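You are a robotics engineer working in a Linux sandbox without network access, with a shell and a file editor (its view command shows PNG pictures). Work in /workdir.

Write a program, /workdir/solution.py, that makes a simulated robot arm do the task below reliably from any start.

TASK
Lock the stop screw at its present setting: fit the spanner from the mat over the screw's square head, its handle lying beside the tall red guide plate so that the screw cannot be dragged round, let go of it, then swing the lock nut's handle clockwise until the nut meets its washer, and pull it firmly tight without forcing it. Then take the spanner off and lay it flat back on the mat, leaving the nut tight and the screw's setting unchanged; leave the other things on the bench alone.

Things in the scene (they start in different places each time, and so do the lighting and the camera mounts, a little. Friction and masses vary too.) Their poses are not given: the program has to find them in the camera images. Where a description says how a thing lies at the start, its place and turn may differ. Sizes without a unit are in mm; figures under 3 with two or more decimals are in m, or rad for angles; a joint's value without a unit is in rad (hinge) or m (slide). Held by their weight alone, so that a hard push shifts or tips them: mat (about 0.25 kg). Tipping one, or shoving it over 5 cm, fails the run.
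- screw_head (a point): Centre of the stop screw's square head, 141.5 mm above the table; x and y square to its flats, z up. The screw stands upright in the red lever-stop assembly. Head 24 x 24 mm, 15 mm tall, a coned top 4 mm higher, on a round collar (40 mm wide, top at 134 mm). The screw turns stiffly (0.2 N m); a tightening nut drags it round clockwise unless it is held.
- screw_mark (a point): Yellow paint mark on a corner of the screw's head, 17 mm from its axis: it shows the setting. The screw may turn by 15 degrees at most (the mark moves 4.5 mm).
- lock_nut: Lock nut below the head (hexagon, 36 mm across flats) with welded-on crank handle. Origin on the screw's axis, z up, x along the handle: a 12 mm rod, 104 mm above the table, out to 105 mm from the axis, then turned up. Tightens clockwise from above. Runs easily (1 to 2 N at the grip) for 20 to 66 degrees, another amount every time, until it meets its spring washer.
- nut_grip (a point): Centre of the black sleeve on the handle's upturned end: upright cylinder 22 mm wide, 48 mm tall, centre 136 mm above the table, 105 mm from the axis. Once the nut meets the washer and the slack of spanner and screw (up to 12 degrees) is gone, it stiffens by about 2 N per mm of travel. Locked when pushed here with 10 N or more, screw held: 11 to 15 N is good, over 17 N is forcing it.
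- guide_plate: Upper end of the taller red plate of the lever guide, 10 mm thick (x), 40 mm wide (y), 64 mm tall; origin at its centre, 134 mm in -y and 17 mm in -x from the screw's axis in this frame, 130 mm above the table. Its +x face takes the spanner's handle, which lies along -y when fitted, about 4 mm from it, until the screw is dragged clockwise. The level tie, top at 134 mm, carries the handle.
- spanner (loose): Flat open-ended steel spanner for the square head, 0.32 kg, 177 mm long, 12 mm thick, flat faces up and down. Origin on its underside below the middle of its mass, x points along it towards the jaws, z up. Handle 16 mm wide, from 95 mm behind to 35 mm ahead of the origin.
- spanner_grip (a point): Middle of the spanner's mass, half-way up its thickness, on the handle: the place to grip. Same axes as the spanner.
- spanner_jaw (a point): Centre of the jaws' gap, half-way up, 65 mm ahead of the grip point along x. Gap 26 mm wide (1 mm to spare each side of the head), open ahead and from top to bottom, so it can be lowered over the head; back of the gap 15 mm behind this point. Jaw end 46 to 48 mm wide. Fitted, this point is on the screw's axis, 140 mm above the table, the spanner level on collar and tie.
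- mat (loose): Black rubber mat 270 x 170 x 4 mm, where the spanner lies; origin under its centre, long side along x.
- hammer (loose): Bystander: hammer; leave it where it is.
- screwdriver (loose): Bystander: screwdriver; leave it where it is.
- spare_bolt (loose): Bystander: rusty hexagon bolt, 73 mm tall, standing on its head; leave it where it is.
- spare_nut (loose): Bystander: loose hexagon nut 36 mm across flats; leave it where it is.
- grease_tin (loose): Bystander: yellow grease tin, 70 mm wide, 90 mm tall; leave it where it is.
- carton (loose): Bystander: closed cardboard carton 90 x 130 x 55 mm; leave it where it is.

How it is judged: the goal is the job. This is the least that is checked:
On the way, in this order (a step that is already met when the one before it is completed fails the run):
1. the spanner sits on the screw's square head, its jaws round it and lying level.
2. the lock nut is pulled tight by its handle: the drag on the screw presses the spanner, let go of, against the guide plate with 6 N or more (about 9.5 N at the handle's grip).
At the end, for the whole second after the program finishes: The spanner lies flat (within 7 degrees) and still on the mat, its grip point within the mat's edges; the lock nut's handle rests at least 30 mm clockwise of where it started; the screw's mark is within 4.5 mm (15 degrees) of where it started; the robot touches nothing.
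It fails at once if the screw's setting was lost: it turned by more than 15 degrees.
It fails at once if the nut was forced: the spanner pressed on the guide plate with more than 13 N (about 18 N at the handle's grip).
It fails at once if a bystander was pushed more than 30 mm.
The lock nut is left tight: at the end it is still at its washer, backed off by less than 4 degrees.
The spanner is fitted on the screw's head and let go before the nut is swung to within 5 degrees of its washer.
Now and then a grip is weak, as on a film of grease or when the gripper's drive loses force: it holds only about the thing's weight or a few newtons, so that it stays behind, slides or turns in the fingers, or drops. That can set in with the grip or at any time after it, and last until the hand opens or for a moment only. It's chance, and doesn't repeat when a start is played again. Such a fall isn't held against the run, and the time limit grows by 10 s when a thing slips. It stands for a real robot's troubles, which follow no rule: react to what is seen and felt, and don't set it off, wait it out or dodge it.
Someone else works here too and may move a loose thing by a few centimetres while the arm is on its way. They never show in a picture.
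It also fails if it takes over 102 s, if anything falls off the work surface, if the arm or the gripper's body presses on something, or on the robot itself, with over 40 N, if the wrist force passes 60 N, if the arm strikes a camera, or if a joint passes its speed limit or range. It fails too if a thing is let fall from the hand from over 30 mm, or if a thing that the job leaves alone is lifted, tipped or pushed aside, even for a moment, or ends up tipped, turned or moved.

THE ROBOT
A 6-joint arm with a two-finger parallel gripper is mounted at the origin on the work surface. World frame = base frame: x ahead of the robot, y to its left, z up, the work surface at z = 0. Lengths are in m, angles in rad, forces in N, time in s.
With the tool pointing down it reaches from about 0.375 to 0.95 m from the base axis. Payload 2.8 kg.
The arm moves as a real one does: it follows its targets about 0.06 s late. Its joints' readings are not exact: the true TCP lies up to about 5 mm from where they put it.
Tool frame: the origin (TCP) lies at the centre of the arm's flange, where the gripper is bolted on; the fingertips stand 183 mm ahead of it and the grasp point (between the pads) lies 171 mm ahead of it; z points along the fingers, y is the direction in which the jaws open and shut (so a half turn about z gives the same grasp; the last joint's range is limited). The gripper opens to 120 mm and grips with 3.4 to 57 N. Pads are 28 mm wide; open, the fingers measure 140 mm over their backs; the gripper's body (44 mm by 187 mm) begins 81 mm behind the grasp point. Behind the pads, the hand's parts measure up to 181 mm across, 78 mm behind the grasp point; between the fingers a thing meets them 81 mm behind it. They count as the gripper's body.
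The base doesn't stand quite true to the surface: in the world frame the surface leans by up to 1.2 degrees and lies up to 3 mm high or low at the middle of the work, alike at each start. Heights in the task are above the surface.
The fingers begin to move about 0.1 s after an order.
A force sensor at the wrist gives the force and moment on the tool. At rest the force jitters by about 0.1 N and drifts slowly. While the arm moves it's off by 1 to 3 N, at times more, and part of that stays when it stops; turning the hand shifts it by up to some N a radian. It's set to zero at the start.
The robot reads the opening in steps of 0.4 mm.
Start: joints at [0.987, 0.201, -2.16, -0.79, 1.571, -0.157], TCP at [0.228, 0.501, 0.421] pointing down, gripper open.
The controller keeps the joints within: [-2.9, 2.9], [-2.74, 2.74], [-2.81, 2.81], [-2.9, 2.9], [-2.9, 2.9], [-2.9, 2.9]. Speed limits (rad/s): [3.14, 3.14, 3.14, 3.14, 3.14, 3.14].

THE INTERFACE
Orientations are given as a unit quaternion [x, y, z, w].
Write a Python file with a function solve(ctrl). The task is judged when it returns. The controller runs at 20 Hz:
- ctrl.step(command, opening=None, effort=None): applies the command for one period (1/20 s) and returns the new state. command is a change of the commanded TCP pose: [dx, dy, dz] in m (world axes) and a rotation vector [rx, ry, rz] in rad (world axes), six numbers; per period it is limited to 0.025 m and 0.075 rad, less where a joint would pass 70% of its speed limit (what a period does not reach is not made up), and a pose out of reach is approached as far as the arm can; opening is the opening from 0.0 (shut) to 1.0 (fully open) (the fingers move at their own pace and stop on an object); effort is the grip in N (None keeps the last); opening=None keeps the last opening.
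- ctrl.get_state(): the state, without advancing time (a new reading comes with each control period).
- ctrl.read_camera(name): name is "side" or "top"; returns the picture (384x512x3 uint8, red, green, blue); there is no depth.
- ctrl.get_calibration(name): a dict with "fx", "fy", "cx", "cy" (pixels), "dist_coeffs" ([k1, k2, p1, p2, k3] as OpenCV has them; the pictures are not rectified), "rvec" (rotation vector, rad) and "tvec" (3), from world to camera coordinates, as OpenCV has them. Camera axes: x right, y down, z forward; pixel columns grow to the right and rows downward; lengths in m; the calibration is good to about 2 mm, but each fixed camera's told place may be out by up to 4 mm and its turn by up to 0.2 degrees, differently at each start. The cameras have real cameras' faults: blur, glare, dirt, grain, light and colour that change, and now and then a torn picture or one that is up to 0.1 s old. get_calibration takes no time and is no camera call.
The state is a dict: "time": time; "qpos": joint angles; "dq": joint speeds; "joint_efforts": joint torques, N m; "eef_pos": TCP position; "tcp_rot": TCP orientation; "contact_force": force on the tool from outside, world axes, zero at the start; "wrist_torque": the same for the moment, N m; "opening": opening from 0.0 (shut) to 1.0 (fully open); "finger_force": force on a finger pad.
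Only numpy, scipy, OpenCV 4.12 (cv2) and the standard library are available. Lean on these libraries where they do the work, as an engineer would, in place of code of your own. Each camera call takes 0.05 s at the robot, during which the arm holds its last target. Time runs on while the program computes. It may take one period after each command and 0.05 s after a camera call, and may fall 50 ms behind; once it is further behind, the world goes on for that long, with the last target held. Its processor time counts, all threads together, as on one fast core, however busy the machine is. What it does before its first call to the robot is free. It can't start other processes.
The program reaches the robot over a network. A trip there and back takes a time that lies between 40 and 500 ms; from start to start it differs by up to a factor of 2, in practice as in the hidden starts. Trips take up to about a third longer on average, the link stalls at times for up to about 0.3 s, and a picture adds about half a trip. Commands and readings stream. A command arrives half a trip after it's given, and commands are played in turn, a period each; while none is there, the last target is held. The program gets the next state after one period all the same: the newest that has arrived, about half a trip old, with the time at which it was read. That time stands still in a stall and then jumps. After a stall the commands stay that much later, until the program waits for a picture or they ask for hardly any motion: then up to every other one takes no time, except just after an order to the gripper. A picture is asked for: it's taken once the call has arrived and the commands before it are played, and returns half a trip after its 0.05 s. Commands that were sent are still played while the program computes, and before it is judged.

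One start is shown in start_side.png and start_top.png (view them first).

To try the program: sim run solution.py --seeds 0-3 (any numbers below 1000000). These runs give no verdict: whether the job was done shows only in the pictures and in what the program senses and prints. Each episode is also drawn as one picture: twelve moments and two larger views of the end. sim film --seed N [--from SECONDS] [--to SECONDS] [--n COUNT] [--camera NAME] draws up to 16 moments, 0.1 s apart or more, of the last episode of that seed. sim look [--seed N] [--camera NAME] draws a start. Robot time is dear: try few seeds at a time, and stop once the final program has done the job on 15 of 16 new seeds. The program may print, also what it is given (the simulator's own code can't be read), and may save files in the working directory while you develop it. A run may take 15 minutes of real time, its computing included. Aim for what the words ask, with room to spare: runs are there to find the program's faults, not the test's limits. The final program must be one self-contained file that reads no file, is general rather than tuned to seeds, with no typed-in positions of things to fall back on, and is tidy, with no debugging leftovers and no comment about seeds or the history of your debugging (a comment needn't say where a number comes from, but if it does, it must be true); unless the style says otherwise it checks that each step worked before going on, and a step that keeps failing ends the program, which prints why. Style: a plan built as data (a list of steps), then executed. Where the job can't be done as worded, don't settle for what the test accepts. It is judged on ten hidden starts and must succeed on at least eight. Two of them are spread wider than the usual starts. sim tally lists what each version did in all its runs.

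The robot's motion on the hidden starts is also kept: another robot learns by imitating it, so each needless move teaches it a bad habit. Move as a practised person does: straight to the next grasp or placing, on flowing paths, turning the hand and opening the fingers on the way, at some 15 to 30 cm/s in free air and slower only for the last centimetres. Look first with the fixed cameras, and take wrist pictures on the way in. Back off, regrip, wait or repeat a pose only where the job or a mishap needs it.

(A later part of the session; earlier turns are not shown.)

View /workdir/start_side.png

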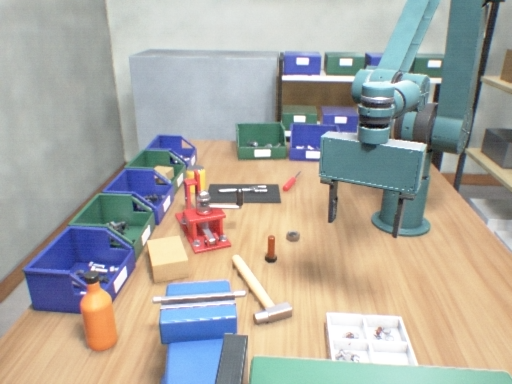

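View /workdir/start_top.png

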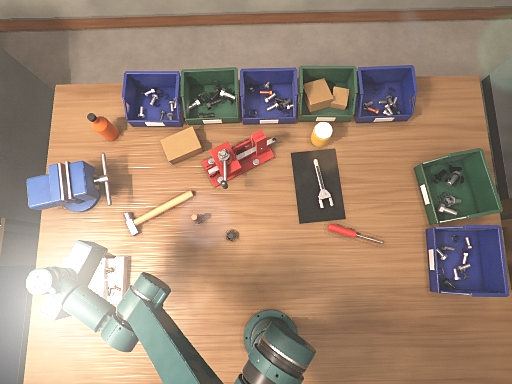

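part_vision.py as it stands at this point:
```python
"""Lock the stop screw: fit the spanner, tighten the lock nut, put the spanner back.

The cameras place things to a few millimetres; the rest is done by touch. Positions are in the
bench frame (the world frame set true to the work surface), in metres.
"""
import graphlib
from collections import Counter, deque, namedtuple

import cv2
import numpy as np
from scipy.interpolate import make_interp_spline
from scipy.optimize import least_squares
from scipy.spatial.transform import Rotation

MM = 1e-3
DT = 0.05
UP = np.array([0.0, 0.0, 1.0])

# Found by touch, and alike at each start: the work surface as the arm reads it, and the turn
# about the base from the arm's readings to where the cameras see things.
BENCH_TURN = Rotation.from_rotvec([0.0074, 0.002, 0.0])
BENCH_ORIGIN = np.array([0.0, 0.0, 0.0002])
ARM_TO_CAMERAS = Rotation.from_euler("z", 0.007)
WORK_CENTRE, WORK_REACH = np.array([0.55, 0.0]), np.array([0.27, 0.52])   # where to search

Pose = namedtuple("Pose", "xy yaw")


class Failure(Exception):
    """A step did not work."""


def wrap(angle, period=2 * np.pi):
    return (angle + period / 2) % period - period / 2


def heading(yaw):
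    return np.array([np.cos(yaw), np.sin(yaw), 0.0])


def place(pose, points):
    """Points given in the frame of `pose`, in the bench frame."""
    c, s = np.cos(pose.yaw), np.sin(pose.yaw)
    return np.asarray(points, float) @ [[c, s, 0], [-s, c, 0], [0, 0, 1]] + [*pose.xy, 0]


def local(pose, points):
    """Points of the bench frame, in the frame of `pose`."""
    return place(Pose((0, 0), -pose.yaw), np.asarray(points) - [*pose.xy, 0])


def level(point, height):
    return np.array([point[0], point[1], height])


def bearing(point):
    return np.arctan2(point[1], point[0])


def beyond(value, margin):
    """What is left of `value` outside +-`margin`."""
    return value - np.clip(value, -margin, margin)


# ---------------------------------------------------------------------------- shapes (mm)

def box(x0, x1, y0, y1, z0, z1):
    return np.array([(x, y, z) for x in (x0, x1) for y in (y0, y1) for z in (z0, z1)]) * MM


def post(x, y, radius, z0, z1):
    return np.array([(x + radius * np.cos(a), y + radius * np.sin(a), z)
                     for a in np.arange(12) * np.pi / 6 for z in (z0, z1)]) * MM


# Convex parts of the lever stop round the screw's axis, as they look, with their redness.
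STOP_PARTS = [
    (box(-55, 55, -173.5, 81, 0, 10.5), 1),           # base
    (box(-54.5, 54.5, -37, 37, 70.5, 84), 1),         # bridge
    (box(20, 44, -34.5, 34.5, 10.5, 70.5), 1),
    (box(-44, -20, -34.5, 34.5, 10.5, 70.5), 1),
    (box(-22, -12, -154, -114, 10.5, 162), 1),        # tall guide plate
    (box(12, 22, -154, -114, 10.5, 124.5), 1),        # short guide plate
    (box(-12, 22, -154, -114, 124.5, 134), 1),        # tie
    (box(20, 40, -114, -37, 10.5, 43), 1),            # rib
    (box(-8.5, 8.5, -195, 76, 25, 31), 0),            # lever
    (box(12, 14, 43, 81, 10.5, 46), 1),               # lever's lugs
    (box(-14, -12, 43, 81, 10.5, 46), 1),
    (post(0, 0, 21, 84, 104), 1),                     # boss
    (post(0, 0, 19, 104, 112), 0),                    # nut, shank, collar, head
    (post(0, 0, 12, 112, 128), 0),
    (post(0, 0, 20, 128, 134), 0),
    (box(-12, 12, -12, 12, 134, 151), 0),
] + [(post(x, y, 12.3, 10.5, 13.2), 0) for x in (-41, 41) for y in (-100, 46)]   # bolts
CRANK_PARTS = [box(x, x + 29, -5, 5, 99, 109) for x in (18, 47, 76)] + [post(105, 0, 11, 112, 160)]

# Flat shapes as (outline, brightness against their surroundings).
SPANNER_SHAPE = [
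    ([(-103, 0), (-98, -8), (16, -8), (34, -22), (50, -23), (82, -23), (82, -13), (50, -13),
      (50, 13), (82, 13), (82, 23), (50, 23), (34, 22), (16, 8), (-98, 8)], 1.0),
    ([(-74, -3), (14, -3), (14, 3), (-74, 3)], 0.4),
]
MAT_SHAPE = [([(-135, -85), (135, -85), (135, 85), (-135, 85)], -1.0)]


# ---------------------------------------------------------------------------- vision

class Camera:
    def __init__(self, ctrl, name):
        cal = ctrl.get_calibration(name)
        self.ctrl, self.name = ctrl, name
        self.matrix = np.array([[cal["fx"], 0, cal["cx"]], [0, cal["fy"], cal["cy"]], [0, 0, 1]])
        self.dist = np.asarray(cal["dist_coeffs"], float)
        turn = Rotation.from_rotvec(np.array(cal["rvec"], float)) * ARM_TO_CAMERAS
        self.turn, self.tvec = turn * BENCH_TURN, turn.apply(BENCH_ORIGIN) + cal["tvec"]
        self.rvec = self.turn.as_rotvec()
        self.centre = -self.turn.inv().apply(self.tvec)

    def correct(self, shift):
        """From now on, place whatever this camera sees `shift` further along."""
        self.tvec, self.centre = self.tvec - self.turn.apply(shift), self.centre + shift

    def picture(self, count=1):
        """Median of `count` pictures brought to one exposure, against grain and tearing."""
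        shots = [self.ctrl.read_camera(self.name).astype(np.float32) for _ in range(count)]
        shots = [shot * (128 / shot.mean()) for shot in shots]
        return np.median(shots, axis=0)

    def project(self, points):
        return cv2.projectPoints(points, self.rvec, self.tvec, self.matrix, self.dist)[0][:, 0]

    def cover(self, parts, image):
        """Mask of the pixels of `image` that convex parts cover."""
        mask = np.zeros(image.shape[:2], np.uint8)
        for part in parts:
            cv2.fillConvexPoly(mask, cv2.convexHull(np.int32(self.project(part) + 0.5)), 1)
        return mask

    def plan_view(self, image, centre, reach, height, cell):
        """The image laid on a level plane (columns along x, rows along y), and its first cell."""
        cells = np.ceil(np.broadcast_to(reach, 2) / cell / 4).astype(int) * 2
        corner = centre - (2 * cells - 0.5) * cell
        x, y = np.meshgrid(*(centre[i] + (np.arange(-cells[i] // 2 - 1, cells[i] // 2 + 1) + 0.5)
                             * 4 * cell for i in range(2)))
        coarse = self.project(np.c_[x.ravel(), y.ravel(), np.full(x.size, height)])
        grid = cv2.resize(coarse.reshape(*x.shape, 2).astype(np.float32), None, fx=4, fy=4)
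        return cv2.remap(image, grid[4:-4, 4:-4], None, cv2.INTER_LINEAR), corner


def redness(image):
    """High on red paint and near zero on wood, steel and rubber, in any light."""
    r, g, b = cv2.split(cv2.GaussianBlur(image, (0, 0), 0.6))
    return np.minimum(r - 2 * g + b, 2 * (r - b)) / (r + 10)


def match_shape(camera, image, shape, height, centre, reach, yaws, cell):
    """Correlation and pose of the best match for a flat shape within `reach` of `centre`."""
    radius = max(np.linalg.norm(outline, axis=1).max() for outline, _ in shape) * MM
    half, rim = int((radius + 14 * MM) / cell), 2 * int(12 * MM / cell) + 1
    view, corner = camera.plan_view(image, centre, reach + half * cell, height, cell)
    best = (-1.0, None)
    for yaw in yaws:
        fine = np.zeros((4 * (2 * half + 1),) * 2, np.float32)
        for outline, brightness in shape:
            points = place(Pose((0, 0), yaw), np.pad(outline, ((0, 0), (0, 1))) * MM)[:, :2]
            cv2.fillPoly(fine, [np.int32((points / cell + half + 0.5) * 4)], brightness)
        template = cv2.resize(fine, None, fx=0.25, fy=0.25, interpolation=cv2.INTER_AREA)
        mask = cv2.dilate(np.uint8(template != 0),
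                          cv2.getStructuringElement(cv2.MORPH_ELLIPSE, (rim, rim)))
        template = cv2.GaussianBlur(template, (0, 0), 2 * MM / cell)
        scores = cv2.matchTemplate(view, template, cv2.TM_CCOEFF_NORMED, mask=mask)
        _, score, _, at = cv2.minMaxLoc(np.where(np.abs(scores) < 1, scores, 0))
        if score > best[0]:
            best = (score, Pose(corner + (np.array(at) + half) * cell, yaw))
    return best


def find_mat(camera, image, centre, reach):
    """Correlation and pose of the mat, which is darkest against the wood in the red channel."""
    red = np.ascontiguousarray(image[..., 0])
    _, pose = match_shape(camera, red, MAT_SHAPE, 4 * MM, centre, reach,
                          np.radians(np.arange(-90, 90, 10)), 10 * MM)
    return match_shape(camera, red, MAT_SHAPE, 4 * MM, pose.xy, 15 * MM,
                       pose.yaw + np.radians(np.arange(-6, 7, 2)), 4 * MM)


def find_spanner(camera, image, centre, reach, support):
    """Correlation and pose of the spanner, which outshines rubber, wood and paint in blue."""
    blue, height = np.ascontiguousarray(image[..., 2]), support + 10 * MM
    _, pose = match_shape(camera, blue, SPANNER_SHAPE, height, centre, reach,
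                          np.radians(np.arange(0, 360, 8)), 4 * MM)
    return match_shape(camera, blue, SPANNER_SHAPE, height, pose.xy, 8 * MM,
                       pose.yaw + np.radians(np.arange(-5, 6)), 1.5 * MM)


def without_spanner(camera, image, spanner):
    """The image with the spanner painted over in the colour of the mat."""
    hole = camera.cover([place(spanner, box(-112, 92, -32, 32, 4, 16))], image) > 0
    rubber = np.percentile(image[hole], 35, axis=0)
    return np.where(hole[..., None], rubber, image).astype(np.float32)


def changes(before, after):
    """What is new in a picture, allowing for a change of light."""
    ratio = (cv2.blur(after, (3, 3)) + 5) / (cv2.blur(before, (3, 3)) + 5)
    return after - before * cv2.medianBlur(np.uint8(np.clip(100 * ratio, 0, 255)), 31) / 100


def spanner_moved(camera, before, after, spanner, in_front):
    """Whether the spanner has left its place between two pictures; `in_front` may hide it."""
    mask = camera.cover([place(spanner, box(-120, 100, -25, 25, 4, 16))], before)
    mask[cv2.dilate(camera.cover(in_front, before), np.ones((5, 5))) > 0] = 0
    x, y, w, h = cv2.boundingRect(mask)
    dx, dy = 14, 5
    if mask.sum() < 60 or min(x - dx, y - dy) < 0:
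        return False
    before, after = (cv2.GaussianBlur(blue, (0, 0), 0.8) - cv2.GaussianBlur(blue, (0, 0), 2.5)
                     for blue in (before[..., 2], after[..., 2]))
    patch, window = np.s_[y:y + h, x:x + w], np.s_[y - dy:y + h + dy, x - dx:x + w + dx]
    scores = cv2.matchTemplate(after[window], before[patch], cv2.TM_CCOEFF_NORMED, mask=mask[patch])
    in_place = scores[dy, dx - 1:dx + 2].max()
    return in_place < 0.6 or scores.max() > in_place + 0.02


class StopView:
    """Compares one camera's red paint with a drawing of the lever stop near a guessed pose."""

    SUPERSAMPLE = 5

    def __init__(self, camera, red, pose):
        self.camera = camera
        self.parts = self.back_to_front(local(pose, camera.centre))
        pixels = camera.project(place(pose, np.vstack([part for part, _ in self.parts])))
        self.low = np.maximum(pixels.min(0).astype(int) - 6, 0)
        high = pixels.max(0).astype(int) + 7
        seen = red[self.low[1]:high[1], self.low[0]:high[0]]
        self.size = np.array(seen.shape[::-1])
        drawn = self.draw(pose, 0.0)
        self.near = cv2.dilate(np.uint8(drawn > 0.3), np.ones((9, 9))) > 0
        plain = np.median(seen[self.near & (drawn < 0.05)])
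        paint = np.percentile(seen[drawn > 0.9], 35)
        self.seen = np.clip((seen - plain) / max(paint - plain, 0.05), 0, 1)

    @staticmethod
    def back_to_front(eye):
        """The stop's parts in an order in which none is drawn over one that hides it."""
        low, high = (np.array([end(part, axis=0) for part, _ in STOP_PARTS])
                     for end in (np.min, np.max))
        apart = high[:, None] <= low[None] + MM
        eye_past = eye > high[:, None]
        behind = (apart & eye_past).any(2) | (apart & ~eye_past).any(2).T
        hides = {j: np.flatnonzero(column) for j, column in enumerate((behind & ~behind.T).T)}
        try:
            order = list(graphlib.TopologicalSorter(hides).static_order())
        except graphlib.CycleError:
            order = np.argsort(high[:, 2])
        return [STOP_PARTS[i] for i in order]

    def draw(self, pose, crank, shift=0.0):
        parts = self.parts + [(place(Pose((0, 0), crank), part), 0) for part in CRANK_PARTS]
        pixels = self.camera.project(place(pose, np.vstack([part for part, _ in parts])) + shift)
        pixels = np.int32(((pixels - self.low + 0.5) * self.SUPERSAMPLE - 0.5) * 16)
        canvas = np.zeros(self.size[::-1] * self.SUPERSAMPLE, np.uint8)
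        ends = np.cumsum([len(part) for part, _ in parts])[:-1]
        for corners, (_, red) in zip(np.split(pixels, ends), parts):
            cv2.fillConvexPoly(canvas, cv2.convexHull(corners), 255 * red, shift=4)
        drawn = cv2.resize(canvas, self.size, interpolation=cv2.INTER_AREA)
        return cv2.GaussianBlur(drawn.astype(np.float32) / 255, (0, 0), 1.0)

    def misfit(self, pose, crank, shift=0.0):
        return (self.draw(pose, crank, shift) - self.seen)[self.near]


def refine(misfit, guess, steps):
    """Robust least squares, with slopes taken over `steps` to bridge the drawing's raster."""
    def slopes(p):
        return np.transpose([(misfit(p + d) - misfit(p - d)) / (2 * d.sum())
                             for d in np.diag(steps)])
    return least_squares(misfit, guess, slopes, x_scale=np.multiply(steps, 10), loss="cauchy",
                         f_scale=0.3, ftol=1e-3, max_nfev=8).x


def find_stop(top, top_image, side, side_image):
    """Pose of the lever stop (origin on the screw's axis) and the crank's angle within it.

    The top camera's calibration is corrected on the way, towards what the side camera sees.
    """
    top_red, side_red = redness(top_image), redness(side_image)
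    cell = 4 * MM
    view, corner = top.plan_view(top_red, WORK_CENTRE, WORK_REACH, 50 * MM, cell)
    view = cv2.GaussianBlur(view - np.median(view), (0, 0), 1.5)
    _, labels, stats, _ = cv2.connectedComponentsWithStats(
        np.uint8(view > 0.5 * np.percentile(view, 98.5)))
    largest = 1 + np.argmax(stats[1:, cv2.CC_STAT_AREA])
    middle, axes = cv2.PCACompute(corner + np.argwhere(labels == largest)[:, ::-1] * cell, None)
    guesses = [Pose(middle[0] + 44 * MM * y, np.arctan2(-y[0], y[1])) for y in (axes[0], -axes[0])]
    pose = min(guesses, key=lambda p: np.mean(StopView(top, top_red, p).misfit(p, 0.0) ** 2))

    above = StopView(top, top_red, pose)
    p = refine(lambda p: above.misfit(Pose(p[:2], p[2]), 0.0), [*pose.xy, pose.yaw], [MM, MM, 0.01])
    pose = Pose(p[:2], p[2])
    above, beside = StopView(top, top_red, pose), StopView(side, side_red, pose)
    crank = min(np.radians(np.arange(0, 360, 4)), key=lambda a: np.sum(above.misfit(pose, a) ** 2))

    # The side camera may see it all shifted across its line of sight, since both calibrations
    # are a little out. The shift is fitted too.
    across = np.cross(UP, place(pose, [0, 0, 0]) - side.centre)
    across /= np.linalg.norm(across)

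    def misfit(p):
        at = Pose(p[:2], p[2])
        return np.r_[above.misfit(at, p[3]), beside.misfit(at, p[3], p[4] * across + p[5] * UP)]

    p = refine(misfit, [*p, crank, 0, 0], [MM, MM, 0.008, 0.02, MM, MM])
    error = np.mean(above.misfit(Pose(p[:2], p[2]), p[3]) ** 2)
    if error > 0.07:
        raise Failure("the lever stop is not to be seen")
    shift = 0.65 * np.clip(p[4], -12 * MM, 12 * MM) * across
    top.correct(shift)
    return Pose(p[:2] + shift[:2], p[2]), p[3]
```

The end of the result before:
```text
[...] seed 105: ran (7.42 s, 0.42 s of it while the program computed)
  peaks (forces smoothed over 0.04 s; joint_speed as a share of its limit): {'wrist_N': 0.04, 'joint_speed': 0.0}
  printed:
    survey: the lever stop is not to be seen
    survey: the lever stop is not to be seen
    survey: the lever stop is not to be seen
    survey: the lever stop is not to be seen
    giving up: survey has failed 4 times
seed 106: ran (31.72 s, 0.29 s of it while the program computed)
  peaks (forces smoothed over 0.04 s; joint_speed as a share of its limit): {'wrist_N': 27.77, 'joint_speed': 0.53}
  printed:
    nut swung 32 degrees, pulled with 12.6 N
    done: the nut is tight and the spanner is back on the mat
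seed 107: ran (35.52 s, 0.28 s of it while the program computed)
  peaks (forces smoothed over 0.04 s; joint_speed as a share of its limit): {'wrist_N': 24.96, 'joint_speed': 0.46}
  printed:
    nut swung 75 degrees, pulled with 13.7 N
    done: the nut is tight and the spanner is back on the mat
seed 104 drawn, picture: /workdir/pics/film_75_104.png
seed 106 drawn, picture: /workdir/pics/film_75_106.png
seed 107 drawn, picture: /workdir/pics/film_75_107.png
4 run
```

```bash
cd /workdir && sim look --seed 105 --camera top; sim look --seed 105 --camera side; ls data | head -30; cat part_log.py | head -60; ls *.py
```

```text
picture: /workdir/pics/look_4.png
picture: /workdir/pics/look_5.png
bundle.pkl
inject.txt
log_167492.pkl
log_18144.pkl
log_214879.pkl
log_91214.pkl
run_111527_24606.pkl
run_111527_25517.pkl
run_113166_25326.pkl
run_119965_25300.pkl
run_127729_24580.pkl
run_127729_25516.pkl
run_159150_25014.pkl
run_167492_24579.pkl
run_167492_25516.pkl
run_167492_26003.pkl
run_169805_24736.pkl
run_169805_25542.pkl
run_169805_26003.pkl
run_174697_25014.pkl
run_174697_25216.pkl
run_17685_25685.pkl
run_178971_25711.pkl
run_178971_25780.pkl
run_18144_24418.pkl
run_183027_24673.pkl
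run_197106_25685.pkl
run_197106_25780.pkl
run_199398_25714.pkl
run_200109_25300.pkl

import pickle,time as _t
class Log:
    def __init__(s,c):
        s.c=c;s.job=None;s.cal={n:c.get_calibration(n) for n in('top','side')}
        s.k='%d_%d'%(int(abs(s.cal['top']['tvec'][0])*1e7),_t.time()%1e5);s.f=open('/workdir/data/run_%s.pkl'%s.k,'wb');s.put('cal',s.cal);print('KEY',s.k)
    def put(s,*a):pickle.dump(a,s.f);s.f.flush()
    def __getattr__(s,n):return getattr(s.c,n)
    def step(s,*a,**k):
        st=s.c.step(*a,**k);s.put('s',dict(st,goal=s.job.arm.goal,yaw=s.job.arm.yaw));return st
    def read_camera(s,n):
        im=s.c.read_camera(n);s.put('i',n,im);return im
_solve=solve
def solve(c):
    np.set_printoptions(precision=2,suppress=True);log=Log(c);init=Job.__init__;import sys
    def new(j,ctrl):log.job=j;init(j,ctrl)
    Job.__init__=new;names={n for n in vars(Job) if n[0]!='_'}-{'check_held','climb','go','to_plate','is_clear','hand_fits','update_mat','on_crank','settle','stop_parts','renew_weak_grip'}
    st=log.step;last=[None]
    def step(*a,**k):
        f=sys._getframe(1);n=None
        while f:
            if f.f_code.co_name in names:n=f.f_code.co_name
            f=f.f_back
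        if n!=last[0]:last[0]=n;log.put('m',n,{k:tuple(v) if isinstance(v,Pose) else v for k,v in vars(log.job).items() if isinstance(v,(Pose,float))})
        return st(*a,**k)
    log.step=step
    try:_solve(log)
    finally:Job.__init__=init
_fs=find_spanner
def find_spanner(*a):
    r=_fs(*a);print('spanner %.2f'%r[0],r[1].xy*1e3,round(np.degrees(r[1].yaw)),a[-1]);return r
bundle.py
cap.py
com.py
dev.py
diag.py
dr.py
exp.py
fitmodel.py
inj.py
lk.py
part_arm.py
part_exp.py
part_exp2.py
part_inj.py
part_job.py
part_log.py
part_vision.py
pl.py
plot.py
reg.py
solution.py
stiff.py
sub.py
touch.py
tv.py
zoom.py
```

View /workdir/pics/look_4.png

View /workdir/pics/look_5.png

```bash
cd /workdir && cat cap.py; echo ----; cat tv.py; echo ----; cat dev.py; ls data | grep -v run_ ; ls
```

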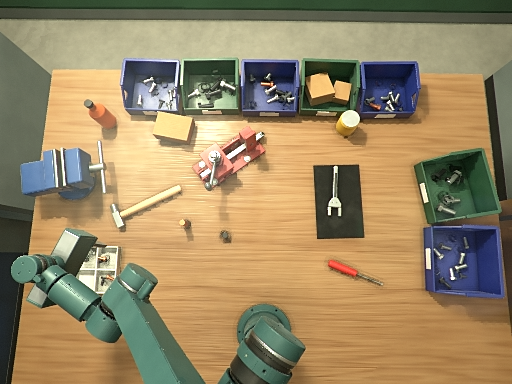

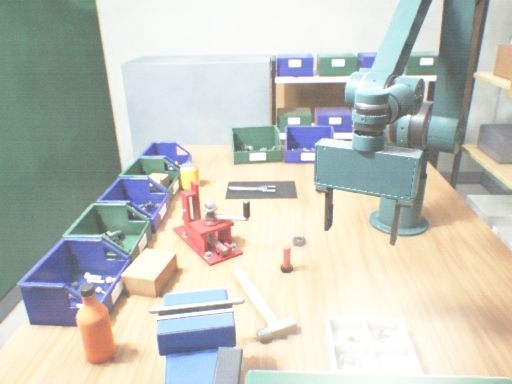

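```text
import numpy as np, pickle, glob
def solve(ctrl):
    d={'cal':{n:ctrl.get_calibration(n) for n in('top','side')},'top':[],'side':[]}
    for i in range(3):
        for n in('top','side'):
            d[n].append(ctrl.read_camera(n))
    k=int(abs(d['cal']['top']['tvec'][0])*1e7)
    pickle.dump(d,open('/workdir/data/cap_%d.pkl'%k,'wb')); print('KEY',k,ctrl.get_state()['time'])
----
import time,sys;from dev import load;from part_vision import *
cv2.setNumThreads(0);np.set_printoptions(precision=1,suppress=True)
class C:
    def __init__(s,d):s.d=d;s.i=0
    def get_calibration(s,n):return s.d['cal'][n]
    def read_camera(s,n):s.i+=1;return s.d[n][s.i%len(s.d[n])]
av=[]
for s in range(16):
  for n in (3,1):
    c=C(load(s));top,side=Camera(c,'top'),Camera(c,'side');t0=time.process_time();a,b=top.picture(n),side.picture(n)
    t=time.process_time();st,cr,e,sh=find_stop(top,a,side,b);t1=time.process_time();m,ms=find_mat(top,a);t2=time.process_time();sc,sp=find_spanner(top,a,m.xy,.13);t3=time.process_time()
    print(s,st.xy*1e3,np.degrees([st.yaw,cr]),'%.3f'%e,sh*1e3,'mat',m.xy*1e3,np.degrees([m.yaw]),'%.2f'%ms,'sp',sp.xy*1e3,np.degrees([sp.yaw]),'%.2f'%sc,np.array([t-t0,t1-t,t2-t1,t3-t2])*1e3)
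    if n==3:
      X,Y=np.meshgrid(np.arange(-110,100,.2),np.arange(-40,40,.2));av.append(cv2.remap(a,top.project(place(sp,np.c_[X.ravel(),Y.ravel(),np.full(X.size,14)]*MM)).reshape(*X.shape,2).astype('f4'),None,cv2.INTER_CUBIC))
im=np.mean(av,0).clip(0,255).astype('u1').copy()
for o,_ in SPANNER_SHAPE:cv2.polylines(im,[np.int32((np.array(o)+[110,40])*5)],True,(0,0,255))
cv2.imwrite('/tmp/a.png',im)
----
import pickle,cv2,numpy as np
def load(s): return pickle.load(open(f'/workdir/data/s{s}.pkl','rb'))
def back(c,uv,z):
    K=np.array([[c['fx'],0,c['cx']],[0,c['fy'],c['cy']],[0,0,1]]);R=cv2.Rodrigues(c['rvec'])[0];C=-R.T@c['tvec']
    n=cv2.undistortPoints(np.array(uv,float).reshape(-1,1,2),K,c['dist_coeffs']).reshape(-1,2)
    d=np.c_[n,np.ones(len(n))]@R
    return C+d*((z-C[2])/d[:,2])[:,None]
bundle.pkl
inject.txt
log_167492.pkl
log_18144.pkl
log_214879.pkl
log_91214.pkl
s0.pkl
s1.pkl
s10.pkl
s11.pkl
s12.pkl
s13.pkl
s14.pkl
s15.pkl
s2.pkl
s3.pkl
s4.pkl
s5.pkl
s6.pkl
s7.pkl
s8.pkl
s9.pkl
bundle.py
cap.py
com.py
data
dev.py
diag.py
dr.py
exp.py
fitmodel.py
go.sh
goi.sh
inj.py
lk.py
part_arm.py
part_exp.py
part_exp2.py
part_inj.py
part_job.py
part_log.py
part_vision.py
pics
pl.py
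plot.py
reg.py
solution.py
start_side.png
start_top.png
stiff.py
sub.py
touch.py
tv.py
zoom.py
```

```bash
cd /workdir && sim run cap.py --seeds 105 | tail -6; mv data/cap_*.pkl data/s105.pkl
cat > sv.py <<'EOF'
import sys,pickle,glob,re;from dev import load
src=open('part_vision.py').read()
src=src.replace('    if error > ','    DBG.update(locals())\n    if 0 and error > ')
DBG={};exec(src)
cv2.setNumThreads(0);np.set_printoptions(precision=1,suppress=True)
class C:
    def __init__(s,d):s.d=d;s.i=0
    def get_calibration(s,n):return s.d['cal'][n]
    def read_camera(s,n):s.i+=1;return s.d[n][s.i%len(s.d[n])]
def run(s,draw=False):
    c=C(load(s));top,side=Camera(c,'top'),Camera(c,'side');a,b=top.picture(3),side.picture(3)
    st,cr=find_stop(top,a,side,b);D=dict(DBG);p=D['p']
    ms,m=find_mat(top,a,WORK_CENTRE,WORK_REACH);sc,sp=find_spanner(top,a,m.xy,.14,4*MM)
    at=Pose(p[:2],p[2]);es=np.mean(D['beside'].misfit(at,p[3],p[4]*D['across']+p[5]*UP)**2)
    print(s,st.xy*1e3,np.degrees([st.yaw,wrap(cr)]),'err %.3f side %.3f'%(D['error'],es),p[4:]*1e3,'mat %.2f sp %.2f'%(ms,sc))
    if draw:
        top.correct(-D['shift']);rows=[]
        for v,im,sh in((D['above'],a,0.),(D['beside'],b,p[4]*D['across']+p[5]*UP)):
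            crop=im[v.low[1]:v.low[1]+v.size[1],v.low[0]:v.low[0]+v.size[0]][...,::-1].clip(0,255)
            d=v.draw(at,p[3],sh);g=lambda x:np.dstack([x*255]*3)
            rows.append(np.hstack([cv2.resize(x.astype('u1'),(400,400),interpolation=cv2.INTER_CUBIC) for x in(crop,g(v.seen),g(d),np.dstack([v.seen,v.seen,d])*255)]))
        cv2.imwrite('/tmp/a.png',np.vstack(rows))
    return D
if __name__=='__main__':
    for s in sys.argv[1:]:run(s,len(sys.argv)==2)
EOF
python3 sv.py $(seq 0 15); python3 sv.py 105
```

View /tmp/a.png

```text
seed 105: ran (2.71 s)
  peaks (forces smoothed over 0.04 s; joint_speed as a share of its limit): {'wrist_N': 0.04, 'joint_speed': 0.0}
  printed:
    KEY 221473 1.35
1 run
0 [592.3 205.5] [ 12.9 113.8] err 0.020 side 0.018 [-6.1 -4. ] mat 0.80 sp 0.94
1 [489.6 191.2] [ 12.5 142.4] err 0.005 side 0.020 [0.8 2.9] mat 0.84 sp 0.94
2 [555.3 -16. ] [-22.3 142.8] err 0.008 side 0.013 [ 2.7 -4.8] mat 0.85 sp 0.93
3 [609.6  88.2] [ -0.4 138.4] err 0.007 side 0.016 [-0.6  0.9] mat 0.80 sp 0.93
4 [476.7 138.5] [ -2.5 136.5] err 0.005 side 0.028 [ 4.5 -4.7] mat 0.84 sp 0.94
5 [467.5 201.5] [-13.8 127.7] err 0.017 side 0.053 [ 2.3 -1. ] mat 0.88 sp 0.93
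6 [649.9 139.9] [-17.1 142.5] err 0.011 side 0.039 [0.9 0.9] mat 0.77 sp 0.92
7 [598.5  61.9] [-174.     4.7] err 0.196 side 0.174 [ 3.7 -5.1] mat 0.81 sp 0.92
8 [588.  197.7] [ 24.  127.7] err 0.010 side 0.022 [-3.3  3.2] mat 0.80 sp 0.92
9 [640.9 190.2] [ 17.  127.5] err 0.013 side 0.023 [-1.6 -8.3] mat 0.84 sp 0.92
10 [565.8  64. ] [-28.8 131.6] err 0.007 side 0.016 [-1.  -4.9] mat 0.82 sp 0.94
11 [641.2  81.9] [  3.6 149.3] err 0.020 side 0.037 [7.6 2.8] mat 0.75 sp 0.86
12 [527.8  99. ] [ 39.9 113.1] err 0.009 side 0.030 [ 3.7 -0.4] mat 0.82 sp 0.94
13 [542.1 226.9] [ -8.3 145.6] err 0.015 side 0.016 [-3.3  0.2] mat 0.77 sp 0.93
14 [534.5  48.9] [ 16.8 133.1] err 0.012 side 0.034 [1.5 1.8] mat 0.78 sp 0.91
15 [536.8 218. ] [  5.7 127.3] err 0.007 side 0.020 [-2.7 -1.4] mat 0.75 sp 0.94
105 [636.2  89.4] [-143.8 -177.8] err 0.158 side 0.132 [-13.4  -5.1] mat 0.83 sp 0.91
Traceback (most recent call last):
  File "/workdir/sv.py", line 25, in <module>
    for s in sys.argv[1:]:run(s,len(sys.argv)==2)
                          ~~~^^^^^^^^^^^^^^^^^^^^
  File "/workdir/sv.py", line 17, in run
    top.correct(-D['shift']);rows=[]
                 ~^^^^^^^^^
KeyError: 'shift'
```

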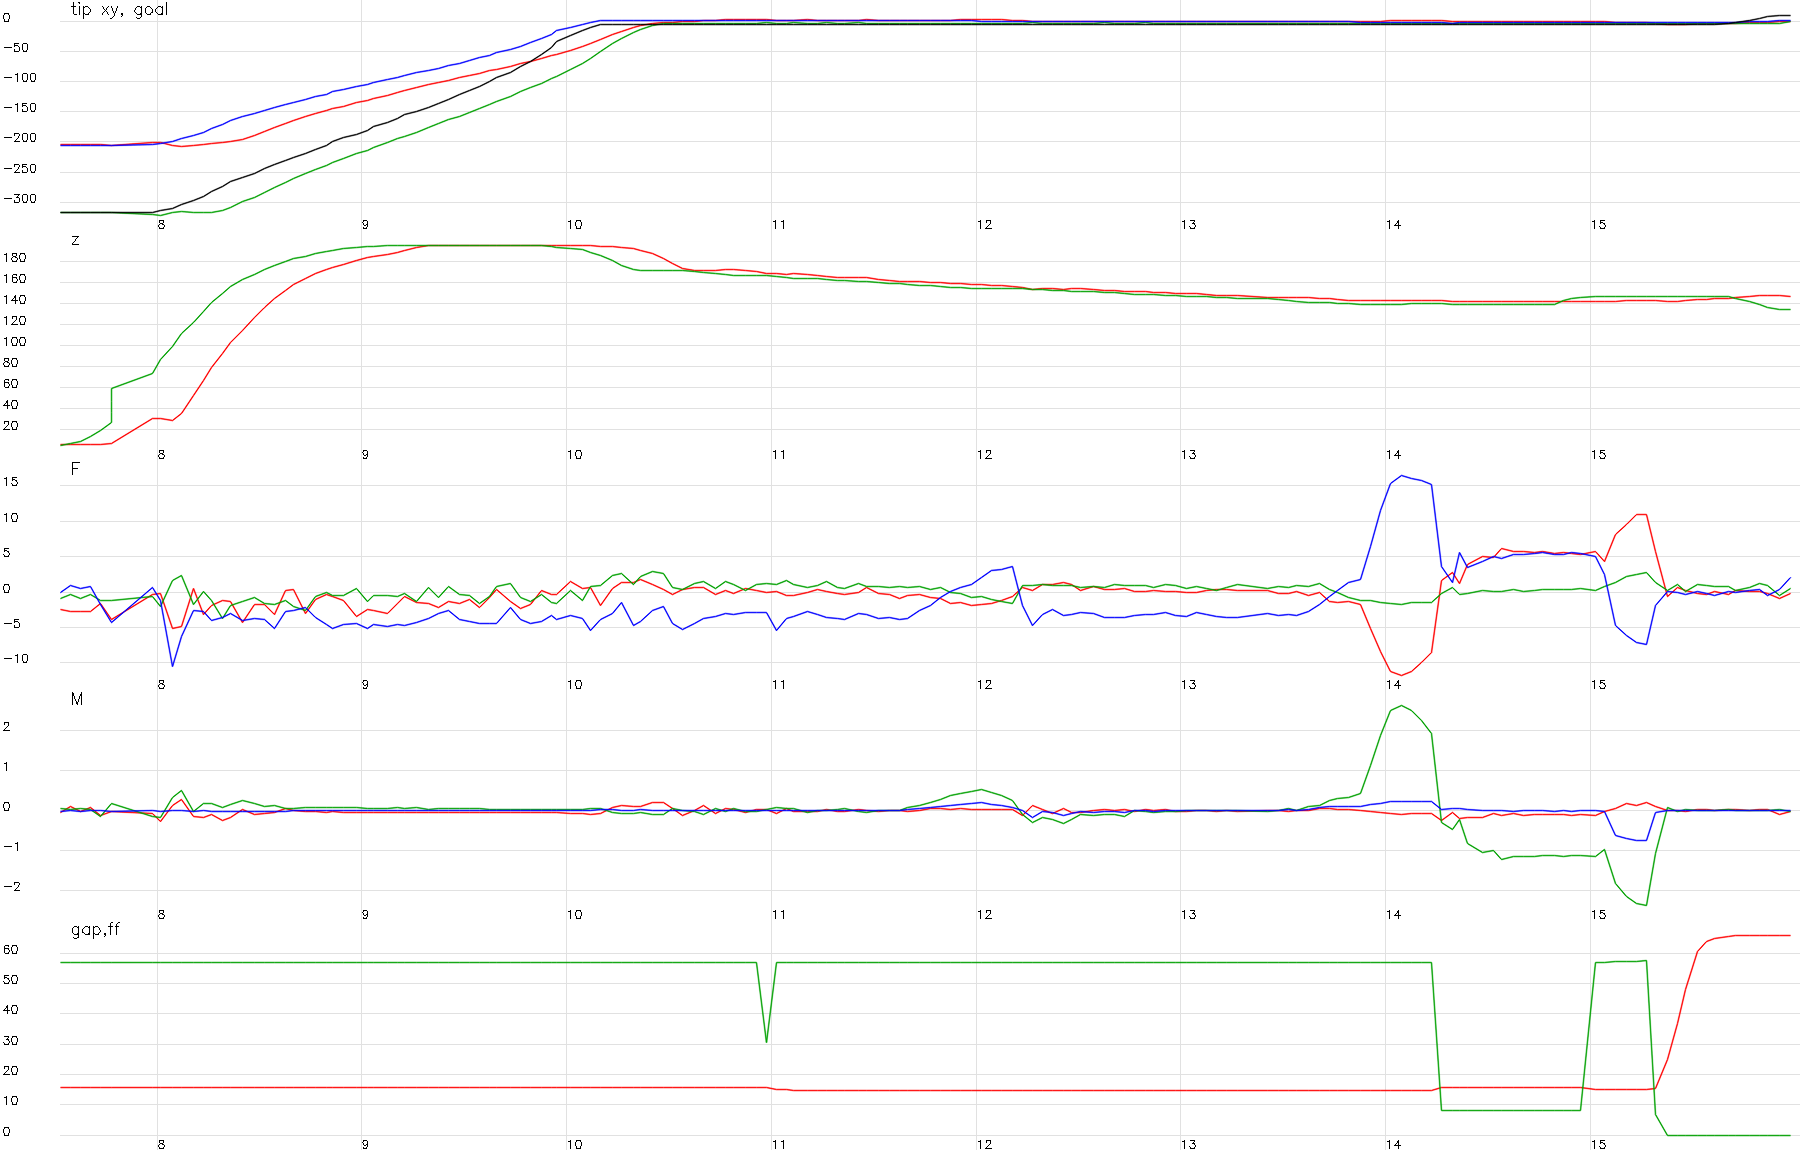

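```bash
cd /workdir && sed -i "s/top.correct(-D\['shift'\]);rows/top.correct(-0.65*np.clip(p[4],-.012,.012)*D['across']);rows/" sv.py && python3 - <<'EOF'
from sv import *
rows=[]
for s in (105,7,0,11):
    D=run(s)
    v=D['view'];lab=(D['labels']==D['largest'])
    im=np.dstack([np.clip(v/np.percentile(v,99.5),0,1)*255]*3);im[lab,2]=255
    for g in D['guesses']:
        cv2.circle(im,tuple(np.int32((g.xy-D['corner'])/D['cell'])),2,(0,255,0),-1)
    c=np.int32((D['middle'][0]-D['corner'])/D['cell'])
    im=np.pad(im,((45,45),(45,45),(0,0)))[c[1]:c[1]+90,c[0]:c[0]+90]
    rows.append(cv2.resize(im.astype('u1'),None,fx=4,fy=4))
    print([np.mean(StopView(D['top'],D['top_red'],g).misfit(g,0.)**2) for g in D['guesses']],[np.degrees(g.yaw) for g in D['guesses']])
cv2.imwrite('/tmp/b.png',np.hstack(rows))
EOF
```

View /tmp/b.png

```text
105 [636.2  89.4] [-143.8 -177.8] err 0.158 side 0.132 [-13.4  -5.1] mat 0.83 sp 0.91
[np.float32(0.25489587), np.float32(0.2555153)] [np.float64(-131.8381748620042), np.float64(48.16182513799579)]
7 [598.5  61.9] [-174.     4.7] err 0.196 side 0.174 [ 3.7 -5.1] mat 0.81 sp 0.92
[np.float32(0.3188227), np.float32(0.31381312)] [np.float64(5.9474372657898815), np.float64(-174.0525627342101)]
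0 [592.3 205.5] [ 12.9 113.8] err 0.020 side 0.018 [-6.1 -4. ] mat 0.80 sp 0.94
[np.float32(0.03518941), np.float32(0.18716782)] [np.float64(12.810314650153256), np.float64(-167.18968534984674)]
11 [641.2  81.9] [  3.6 149.3] err 0.020 side 0.037 [7.6 2.8] mat 0.75 sp 0.86
[np.float32(0.17685717), np.float32(0.16476393)] [np.float64(3.5136117417465855), np.float64(-176.4863882582534)]
```

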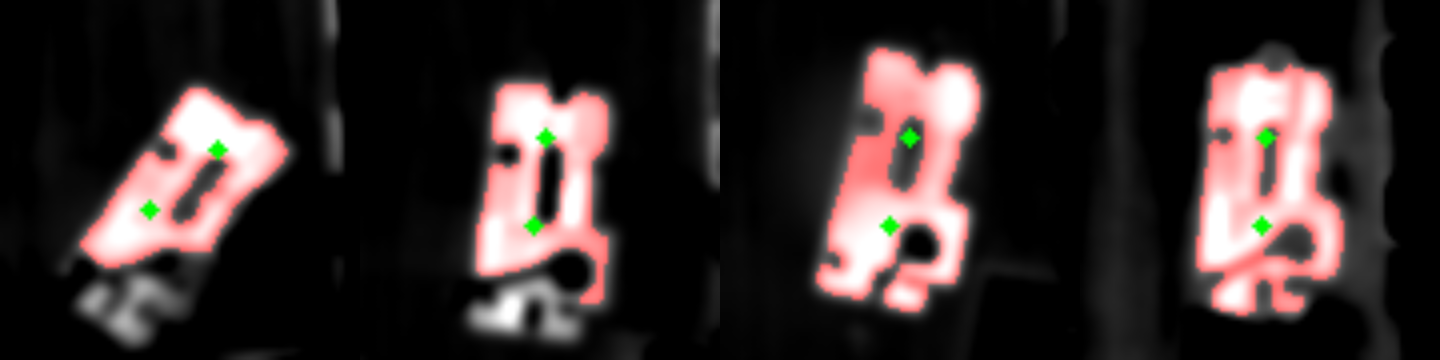

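```bash
cd /workdir && cp part_vision.py /tmp/vision_old.py && python3 - <<'EOF'
def sub(path, old, new):
    s=open(path).read(); assert s.count(old)==1,(path,old,s.count(old)); open(path,'w').write(s.replace(old,new))
s=open('part_vision.py').read()
a=s.index('def find_stop(');b=s.index('    above, beside = StopView')
s=s[:a]+'''def find_stop_from_above(camera, red):
    """Rough pose of the lever stop. Its outline is alike end for end, so both ways are tried."""
    cell, height = 8 * MM, 30 * MM
    view, corner = camera.plan_view(red, WORK_CENTRE, WORK_REACH, height, cell)
    reddest = corner + np.multiply(cv2.minMaxLoc(cv2.GaussianBlur(view, (0, 0), 6))[3], cell)
    _, base = match_shape(camera, red, BASE_SHAPE, height, reddest, 80 * MM,
                          np.radians(np.arange(-90, 90, 5)), 5 * MM)

    def fit(yaw):
        pose = Pose(place(Pose(base.xy, yaw), [0, 46 * MM, 0])[:2], yaw)
        view = StopView(camera, red, pose)
        p = refine(lambda p: view.misfit(Pose(p[:2], p[2]), 0.0), [*pose.xy, yaw], [MM, MM, 0.01])
        return Pose(p[:2], p[2])

    return min(fit(base.yaw), fit(wrap(base.yaw + np.pi)),
               key=lambda pose: np.mean(StopView(camera, red, pose).misfit(pose, 0.0) ** 2))


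def find_stop(top, top_image, side, side_image):
    """Pose of the lever stop (origin on the screw's axis) and the crank's angle within it.

    The top camera's calibration is corrected on the way, towards what the side camera sees.
    """
    top_red, side_red = redness(top_image), redness(side_image)
    pose = find_stop_from_above(top, top_red)
'''+s[b:]
open('part_vision.py','w').write(s)
sub('part_vision.py','p = refine(misfit, [*p, crank, 0, 0],','p = refine(misfit, [*pose.xy, pose.yaw, crank, 0, 0],')
sub('part_vision.py','''(-135, 85)], -1.0)]
''','''(-135, 85)], -1.0)]
BASE_SHAPE = [([(-55, -127), (55, -127), (55, 127), (-55, 127)], 1.0)]   # the stop's, in redness
''')
EOF
cat > allv.py <<'EOF'
import glob,pickle,time,sys,numpy as np,cv2
from multiprocessing import Pool
def mod(path):
    src=open(path).read().replace('    if error > ','    DBG.update(locals())\n    if 0 and error > ')
    src=src.replace('    return min(fit(base.yaw), fit(wrap(base.yaw + np.pi)),','    DBG["both"]=sorted(np.mean(StopView(camera,red,q).misfit(q,0.)**2) for q in (fit(base.yaw),fit(base.yaw+np.pi))) if BOTH else 0;DBG["base"]=base\n    return min(fit(base.yaw), fit(wrap(base.yaw + np.pi)),')
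    g={'DBG':{},'BOTH':True};exec(src,g);return g
def sets():
    out={}
    for f in sorted(glob.glob('data/s*.pkl'))+sorted(glob.glob('data/cap_*.pkl')):out[f[5:-4]]=pickle.load(open(f,'rb'))
    for f in sorted(glob.glob('data/run_*.pkl')):
        d={'top':[],'side':[]};h=open(f,'rb')
        try:
            while len(d['side'])<3:
                r=pickle.load(h)
                if r[0]=='cal':d['cal']=r[1]
                if r[0]=='i':d[r[1]].append(r[2])
        except EOFError:pass
        if len(d['side'])>=1 and d['top']:d['top']=d['top'][:3];out[f[5:-4]]=d
    return out
class C:
    def __init__(s,d):s.d=d;s.i=0
    def get_calibration(s,n):return s.d['cal'][n]
    def read_camera(s,n):s.i+=1;return s.d[n][s.i%len(s.d[n])]
def one(g,d,f=None):
    c=C(d);top,side=g['Camera'](c,'top'),g['Camera'](c,'side');a,b=top.picture(3),side.picture(3)
    if f:a,b=f(top,a,side,b)
    t=time.process_time();st,cr=g['find_stop'](top,a,side,b);t=time.process_time()-t;D=g['DBG']
    ms,m=g['find_mat'](top,a,g['WORK_CENTRE'],g['WORK_REACH']);sc,sp=g['find_spanner'](top,a,m.xy,.14,.004)
    return dict(st=np.r_[st.xy*1e3,np.degrees(g['wrap'](st.yaw)),np.degrees(g['wrap'](cr))],err=D['error'],both=D.get('both'),t=t,ms=ms,sc=sc,sp=np.r_[sp.xy*1e3,np.degrees(sp.yaw)],mat=m.xy*1e3,sh=D['p'][4:]*1e3)
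cv2.setNumThreads(0);np.set_printoptions(precision=1,suppress=True)
new,old=mod('part_vision.py'),mod('/tmp/vision_old.py');S=sets()
def job(k):return k,one(new,S[k]),one(old,S[k])
if __name__=='__main__':
    keys=[k for k in S if len(sys.argv)<2 or k.startswith(sys.argv[1])]
    for k,n,o in Pool(4).map(job,keys):
        print('%-18s'%k,n['st'],'err %.3f both %.3f %.3f'%(n['err'],*n['both']),'mat %.2f sp %.2f'%(n['ms'],n['sc']),n['sh'],'| old diff',n['st']-o['st'],'%.3f'%o['err'])
EOF
python3 allv.py
```

```text
s0                 [592.3 205.5  12.9 113.7] err 0.020 both 0.026 0.176 mat 0.80 sp 0.94 [-6.3 -4. ] | old diff [-0.  -0.   0.  -0.1] 0.020
s1                 [489.5 191.3  12.5 142.4] err 0.005 both 0.023 0.180 mat 0.84 sp 0.94 [0.8 2.9] | old diff [-0.  0.  0.  0.] 0.005
s10                [565.8  64.1 -28.8 131.8] err 0.007 both 0.024 0.162 mat 0.82 sp 0.94 [-1.1 -4.9] | old diff [ 0.   0.  -0.   0.1] 0.007
s105               [580.5 172.4  36.1 135.3] err 0.033 both 0.053 0.166 mat 0.82 sp 0.91 [-9.5  3. ] | old diff [-55.7  83.  179.9 313.1] 0.158
s11                [641.2  82.    3.6 149.5] err 0.020 both 0.031 0.157 mat 0.75 sp 0.86 [7.7 2.7] | old diff [ 0.   0.  -0.   0.2] 0.020
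s12                [527.8  98.9  40.  113.3] err 0.009 both 0.024 0.176 mat 0.82 sp 0.94 [ 3.7 -0.5] | old diff [-0.  -0.   0.   0.2] 0.009
s13                [542.1 227.1  -8.3 145.7] err 0.015 both 0.037 0.194 mat 0.77 sp 0.93 [-3.5  0.3] | old diff [-0.   0.2 -0.   0.2] 0.015
s14                [534.5  48.9  16.8 133.1] err 0.012 both 0.034 0.177 mat 0.78 sp 0.91 [1.5 1.9] | old diff [0. 0. 0. 0.] 0.012
s15                [536.8 218.1   5.7 127.7] err 0.007 both 0.022 0.189 mat 0.75 sp 0.94 [-2.7 -1.4] | old diff [ 0.   0.1 -0.   0.3] 0.007
s2                 [555.2 -16.  -22.2 143.1] err 0.008 both 0.021 0.166 mat 0.85 sp 0.93 [ 2.3 -4.6] | old diff [-0.2  0.1  0.1  0.4] 0.008
s3                 [609.6  88.2  -0.4 138.5] err 0.007 both 0.024 0.191 mat 0.80 sp 0.93 [-0.6  0.9] | old diff [ 0.  -0.  -0.   0.1] 0.007
s4                 [476.8 138.4  -2.5 136.4] err 0.005 both 0.022 0.162 mat 0.84 sp 0.94 [ 4.6 -4.7] | old diff [ 0.  -0.1  0.  -0.1] 0.005
s5                 [467.5 201.5 -13.9 127.7] err 0.017 both 0.034 0.167 mat 0.88 sp 0.93 [ 2.3 -1. ] | old diff [ 0. -0. -0.  0.] 0.017
s6                 [649.9 139.9 -17.1 142.4] err 0.011 both 0.031 0.196 mat 0.77 sp 0.92 [1.1 0.7] | old diff [-0.  -0.1  0.  -0.1] 0.011
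s7                 [588.9 156.4   7.1 161. ] err 0.020 both 0.034 0.192 mat 0.81 sp 0.92 [ 4.  -0.6] | old diff [ -9.6  94.4 181.1 156.3] 0.196
s8                 [588.  197.5  24.1 127.4] err 0.010 both 0.027 0.188 mat 0.80 sp 0.92 [-3.3  3. ] | old diff [-0.  -0.2  0.  -0.2] 0.010
s9                 [640.9 190.2  17.  127.7] err 0.013 both 0.021 0.162 mat 0.84 sp 0.92 [-1.6 -8. ] | old diff [ 0.   0.  -0.   0.2] 0.013
run_111527_24606   [588.8 156.4   7.1 160.9] err 0.023 both 0.035 0.190 mat 0.81 sp 0.93 [ 4.2 -0.7] | old diff [-0. -0. -0. -0.] 0.023
run_111527_25517   [588.8 156.4   7.1 160.9] err 0.023 both 0.035 0.190 mat 0.81 sp 0.93 [ 4.2 -0.7] | old diff [-0. -0. -0. -0.] 0.023
run_113166_25326   [520.   67.6 -16.5 176.7] err 0.010 both 0.023 0.144 mat 0.85 sp 0.90 [3.6 2.2] | old diff [-0. -0. -0. -0.] 0.010
run_119965_25300   [609.  135.4 -26.2 116.7] err 0.008 both 0.018 0.179 mat 0.85 sp 0.96 [-0.2 -5.3] | old diff [ 0.   0.1 -0.   0.1] 0.008
run_127729_24580   [476.8 138.5  -2.5 136.5] err 0.005 both 0.022 0.163 mat 0.84 sp 0.94 [ 4.5 -4.7] | old diff [-0.   0.  -0.  -0.2] 0.006
run_127729_25516   [476.8 138.5  -2.5 136.5] err 0.005 both 0.022 0.163 mat 0.84 sp 0.94 [ 4.5 -4.7] | old diff [-0.   0.  -0.  -0.2] 0.006
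run_159150_25014   [542.1 227.2  -8.3 145.6] err 0.014 both 0.035 0.196 mat 0.77 sp 0.93 [-3.6  0.4] | old diff [-0.   0.2 -0.1  0.1] 0.015
run_167492_24579   [609.6  88.4  -0.4 138.3] err 0.008 both 0.024 0.193 mat 0.80 sp 0.93 [-0.6  1. ] | old diff [-0.   0.1  0.  -0.1] 0.008
run_167492_25516   [609.6  88.4  -0.4 138.3] err 0.008 both 0.024 0.193 mat 0.80 sp 0.93 [-0.6  1. ] | old diff [-0.   0.1  0.  -0.1] 0.008
run_167492_26003   [609.6  88.4  -0.4 138.3] err 0.008 both 0.024 0.193 mat 0.80 sp 0.93 [-0.6  1. ] | old diff [-0.   0.1  0.  -0.1] 0.008
run_169805_24736   [565.8  64.  -28.8 131.6] err 0.007 both 0.024 0.161 mat 0.82 sp 0.94 [-1.2 -4.7] | old diff [-0.   0.1 -0.  -0. ] 0.007
run_169805_25542   [565.8  64.  -28.8 131.6] err 0.007 both 0.024 0.161 mat 0.82 sp 0.94 [-1.2 -4.7] | old diff [-0.   0.1 -0.  -0. ] 0.007
run_169805_26003   [565.8  64.  -28.8 131.6] err 0.007 both 0.024 0.161 mat 0.82 sp 0.94 [-1.2 -4.7] | old diff [-0.   0.1 -0.  -0. ] 0.007
run_174697_25014   [536.8 218.1   5.7 127.7] err 0.007 both 0.021 0.188 mat 0.75 sp 0.94 [-2.7 -1.4] | old diff [-0.   0.  -0.   0.1] 0.007
run_174697_25216   [536.8 218.1   5.7 127.7] err 0.007 both 0.021 0.188 mat 0.75 sp 0.94 [-2.7 -1.4] | old diff [-0.   0.  -0.   0.1] 0.007
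run_17685_25685    [503.6 208.6   1.8 139.1] err 0.015 both 0.029 0.187 mat 0.86 sp 0.93 [-7.2 -0.9] | old diff [-0.   0.1  0.  -0.1] 0.015
run_178971_25711   [502.5  47.9   2.7 148.8] err 0.010 both 0.022 0.157 mat 0.75 sp 0.93 [1.  0.8] | old diff [-0.   0.1 -0.   0.1] 0.010
run_178971_25780   [502.5  47.9   2.7 148.8] err 0.010 both 0.022 0.157 mat 0.75 sp 0.93 [1.  0.8] | old diff [-0.   0.1 -0.   0.1] 0.010
run_18144_24418    [592.3 205.5  12.8 113.9] err 0.020 both 0.026 0.176 mat 0.80 sp 0.94 [-6.2 -4. ] | old diff [ 0.   0.1 -0.   0.1] 0.020
run_183027_24673   [640.9 190.   17.  127.3] err 0.017 both 0.023 0.157 mat 0.84 sp 0.92 [-1.5 -8.3] | old diff [ 0.1  0.1 -0.   0.8] 0.017
run_197106_25685   [447.8 106.6  -0.6 128.5] err 0.006 both 0.027 0.163 mat 0.77 sp 0.90 [4.8 6.4] | old diff [-0.  0. -0. -0.] 0.006
run_197106_25780   [447.8 106.6  -0.6 128.5] err 0.006 both 0.027 0.163 mat 0.77 sp 0.90 [4.8 6.4] | old diff [-0.  0. -0. -0.] 0.006
run_199398_25714   [605.1 148.4 -12.  110. ] err 0.011 both 0.018 0.185 mat 0.66 sp 0.92 [ 0.8 -0.2] | old diff [-0.  -0.   0.  -0.1] 0.011
run_200109_25300   [588.8  90.5  -0.9 139.6] err 0.007 both 0.022 0.182 mat 0.80 sp 0.88 [5.2 5.9] | old diff [-0.   0.   0.   0.1] 0.007
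run_203068_24673   [588.  197.5  24.1 127.3] err 0.010 both 0.026 0.189 mat 0.82 sp 0.92 [-3.3  3. ] | old diff [-0.  -0.   0.  -0.2] 0.010
run_203068_24736   [588.  197.5  24.1 127.3] err 0.010 both 0.026 0.189 mat 0.82 sp 0.92 [-3.3  3. ] | old diff [-0.  -0.   0.  -0.2] 0.010
run_20565_25324    [590.7   2.8  -5.2 179.2] err 0.008 both 0.024 0.176 mat 0.77 sp 0.93 [2.1 2. ] | old diff [-0.   0.   0.  -0.2] 0.008
run_214879_24418   [489.5 191.2  12.6 142.4] err 0.005 both 0.023 0.181 mat 0.84 sp 0.94 [0.8 2.8] | old diff [0. 0. 0. 0.] 0.005
run_23355_24736    [527.8  99.   39.9 113.1] err 0.008 both 0.024 0.174 mat 0.82 sp 0.94 [ 3.7 -0.4] | old diff [ 0.1  0.1 -0.  -0.3] 0.009
run_23355_25014    [527.8  99.   39.9 113.1] err 0.008 both 0.024 0.174 mat 0.82 sp 0.94 [ 3.7 -0.4] | old diff [ 0.1  0.1 -0.  -0.3] 0.009
run_23355_25216    [527.8  99.   39.9 113.1] err 0.008 both 0.024 0.174 mat 0.82 sp 0.94 [ 3.7 -0.4] | old diff [ 0.1  0.1 -0.  -0.3] 0.009
run_23355_25299    [527.8  99.   39.9 113.1] err 0.008 both 0.024 0.174 mat 0.82 sp 0.94 [ 3.7 -0.4] | old diff [ 0.1  0.1 -0.  -0.3] 0.009
run_23355_25780    [527.8  99.   39.9 113.1] err 0.008 both 0.024 0.174 mat 0.82 sp 0.94 [ 3.7 -0.4] | old diff [ 0.1  0.1 -0.  -0.3] 0.009
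run_254670_24736   [641.4  81.8   3.6 149.5] err 0.019 both 0.030 0.162 mat 0.76 sp 0.87 [7.  2.6] | old diff [ 0. -0. -0.  0.] 0.019
run_257192_25685   [632.5 145.3  12.1 155.4] err 0.024 both 0.039 0.199 mat 0.79 sp 0.89 [ 0.1 -2. ] | old diff [-0.1  0.2  0.   0.1] 0.025
run_301346_25300   [612.7  39.    2.5 130.2] err 0.012 both 0.033 0.198 mat 0.80 sp 0.91 [6.3 0.8] | old diff [-0. -0.  0.  0.] 0.012
run_36017_25685    [532.5 143.2 -23.  165.9] err 0.009 both 0.022 0.153 mat 0.77 sp 0.91 [-0.8 -0.9] | old diff [-0.   0.2 -0.   0.2] 0.009
run_58625_25712    [544.7 128.5  10.9 131.7] err 0.010 both 0.034 0.190 mat 0.83 sp 0.95 [ 6.9 -1.4] | old diff [ 0. -0. -0.  0.] 0.010
run_81176_24604    [649.9 139.7 -17.2 142.7] err 0.011 both 0.032 0.201 mat 0.78 sp 0.92 [0.9 1. ] | old diff [ 0. -0.  0. -0.] 0.011
run_81461_24580    [467.5 201.4 -13.8 126.9] err 0.017 both 0.034 0.165 mat 0.88 sp 0.93 [ 2.6 -1.1] | old diff [ 0.1 -0.  -0.  -0.7] 0.017
run_81461_25516    [467.5 201.4 -13.8 126.9] err 0.017 both 0.034 0.165 mat 0.88 sp 0.93 [ 2.6 -1.1] | old diff [ 0.1 -0.  -0.  -0.7] 0.017
run_82486_25712    [638.6 148.5  -1.6 157. ] err 0.015 both 0.030 0.197 mat 0.80 sp 0.93 [-5.6 -3.9] | old diff [ 0. -0.  0.  0.] 0.015
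run_82486_25780    [638.6 148.5  -1.6 157. ] err 0.015 both 0.030 0.197 mat 0.80 sp 0.93 [-5.6 -3.9] | old diff [ 0. -0.  0.  0.] 0.015
run_87672_25014    [534.4  49.1  16.7 133.3] err 0.012 both 0.034 0.178 mat 0.76 sp 0.91 [1.6 2. ] | old diff [-0. -0. -0. -0.] 0.012
run_91214_24418    [555.3 -16.1 -22.2 142.9] err 0.008 both 0.021 0.167 mat 0.84 sp 0.93 [ 2.5 -4.8] | old diff [-0. -0.  0. -0.] 0.008
run_91214_24579    [555.3 -16.1 -22.2 142.9] err 0.008 both 0.021 0.167 mat 0.84 sp 0.93 [ 2.5 -4.8] | old diff [-0. -0.  0. -0.] 0.008
```

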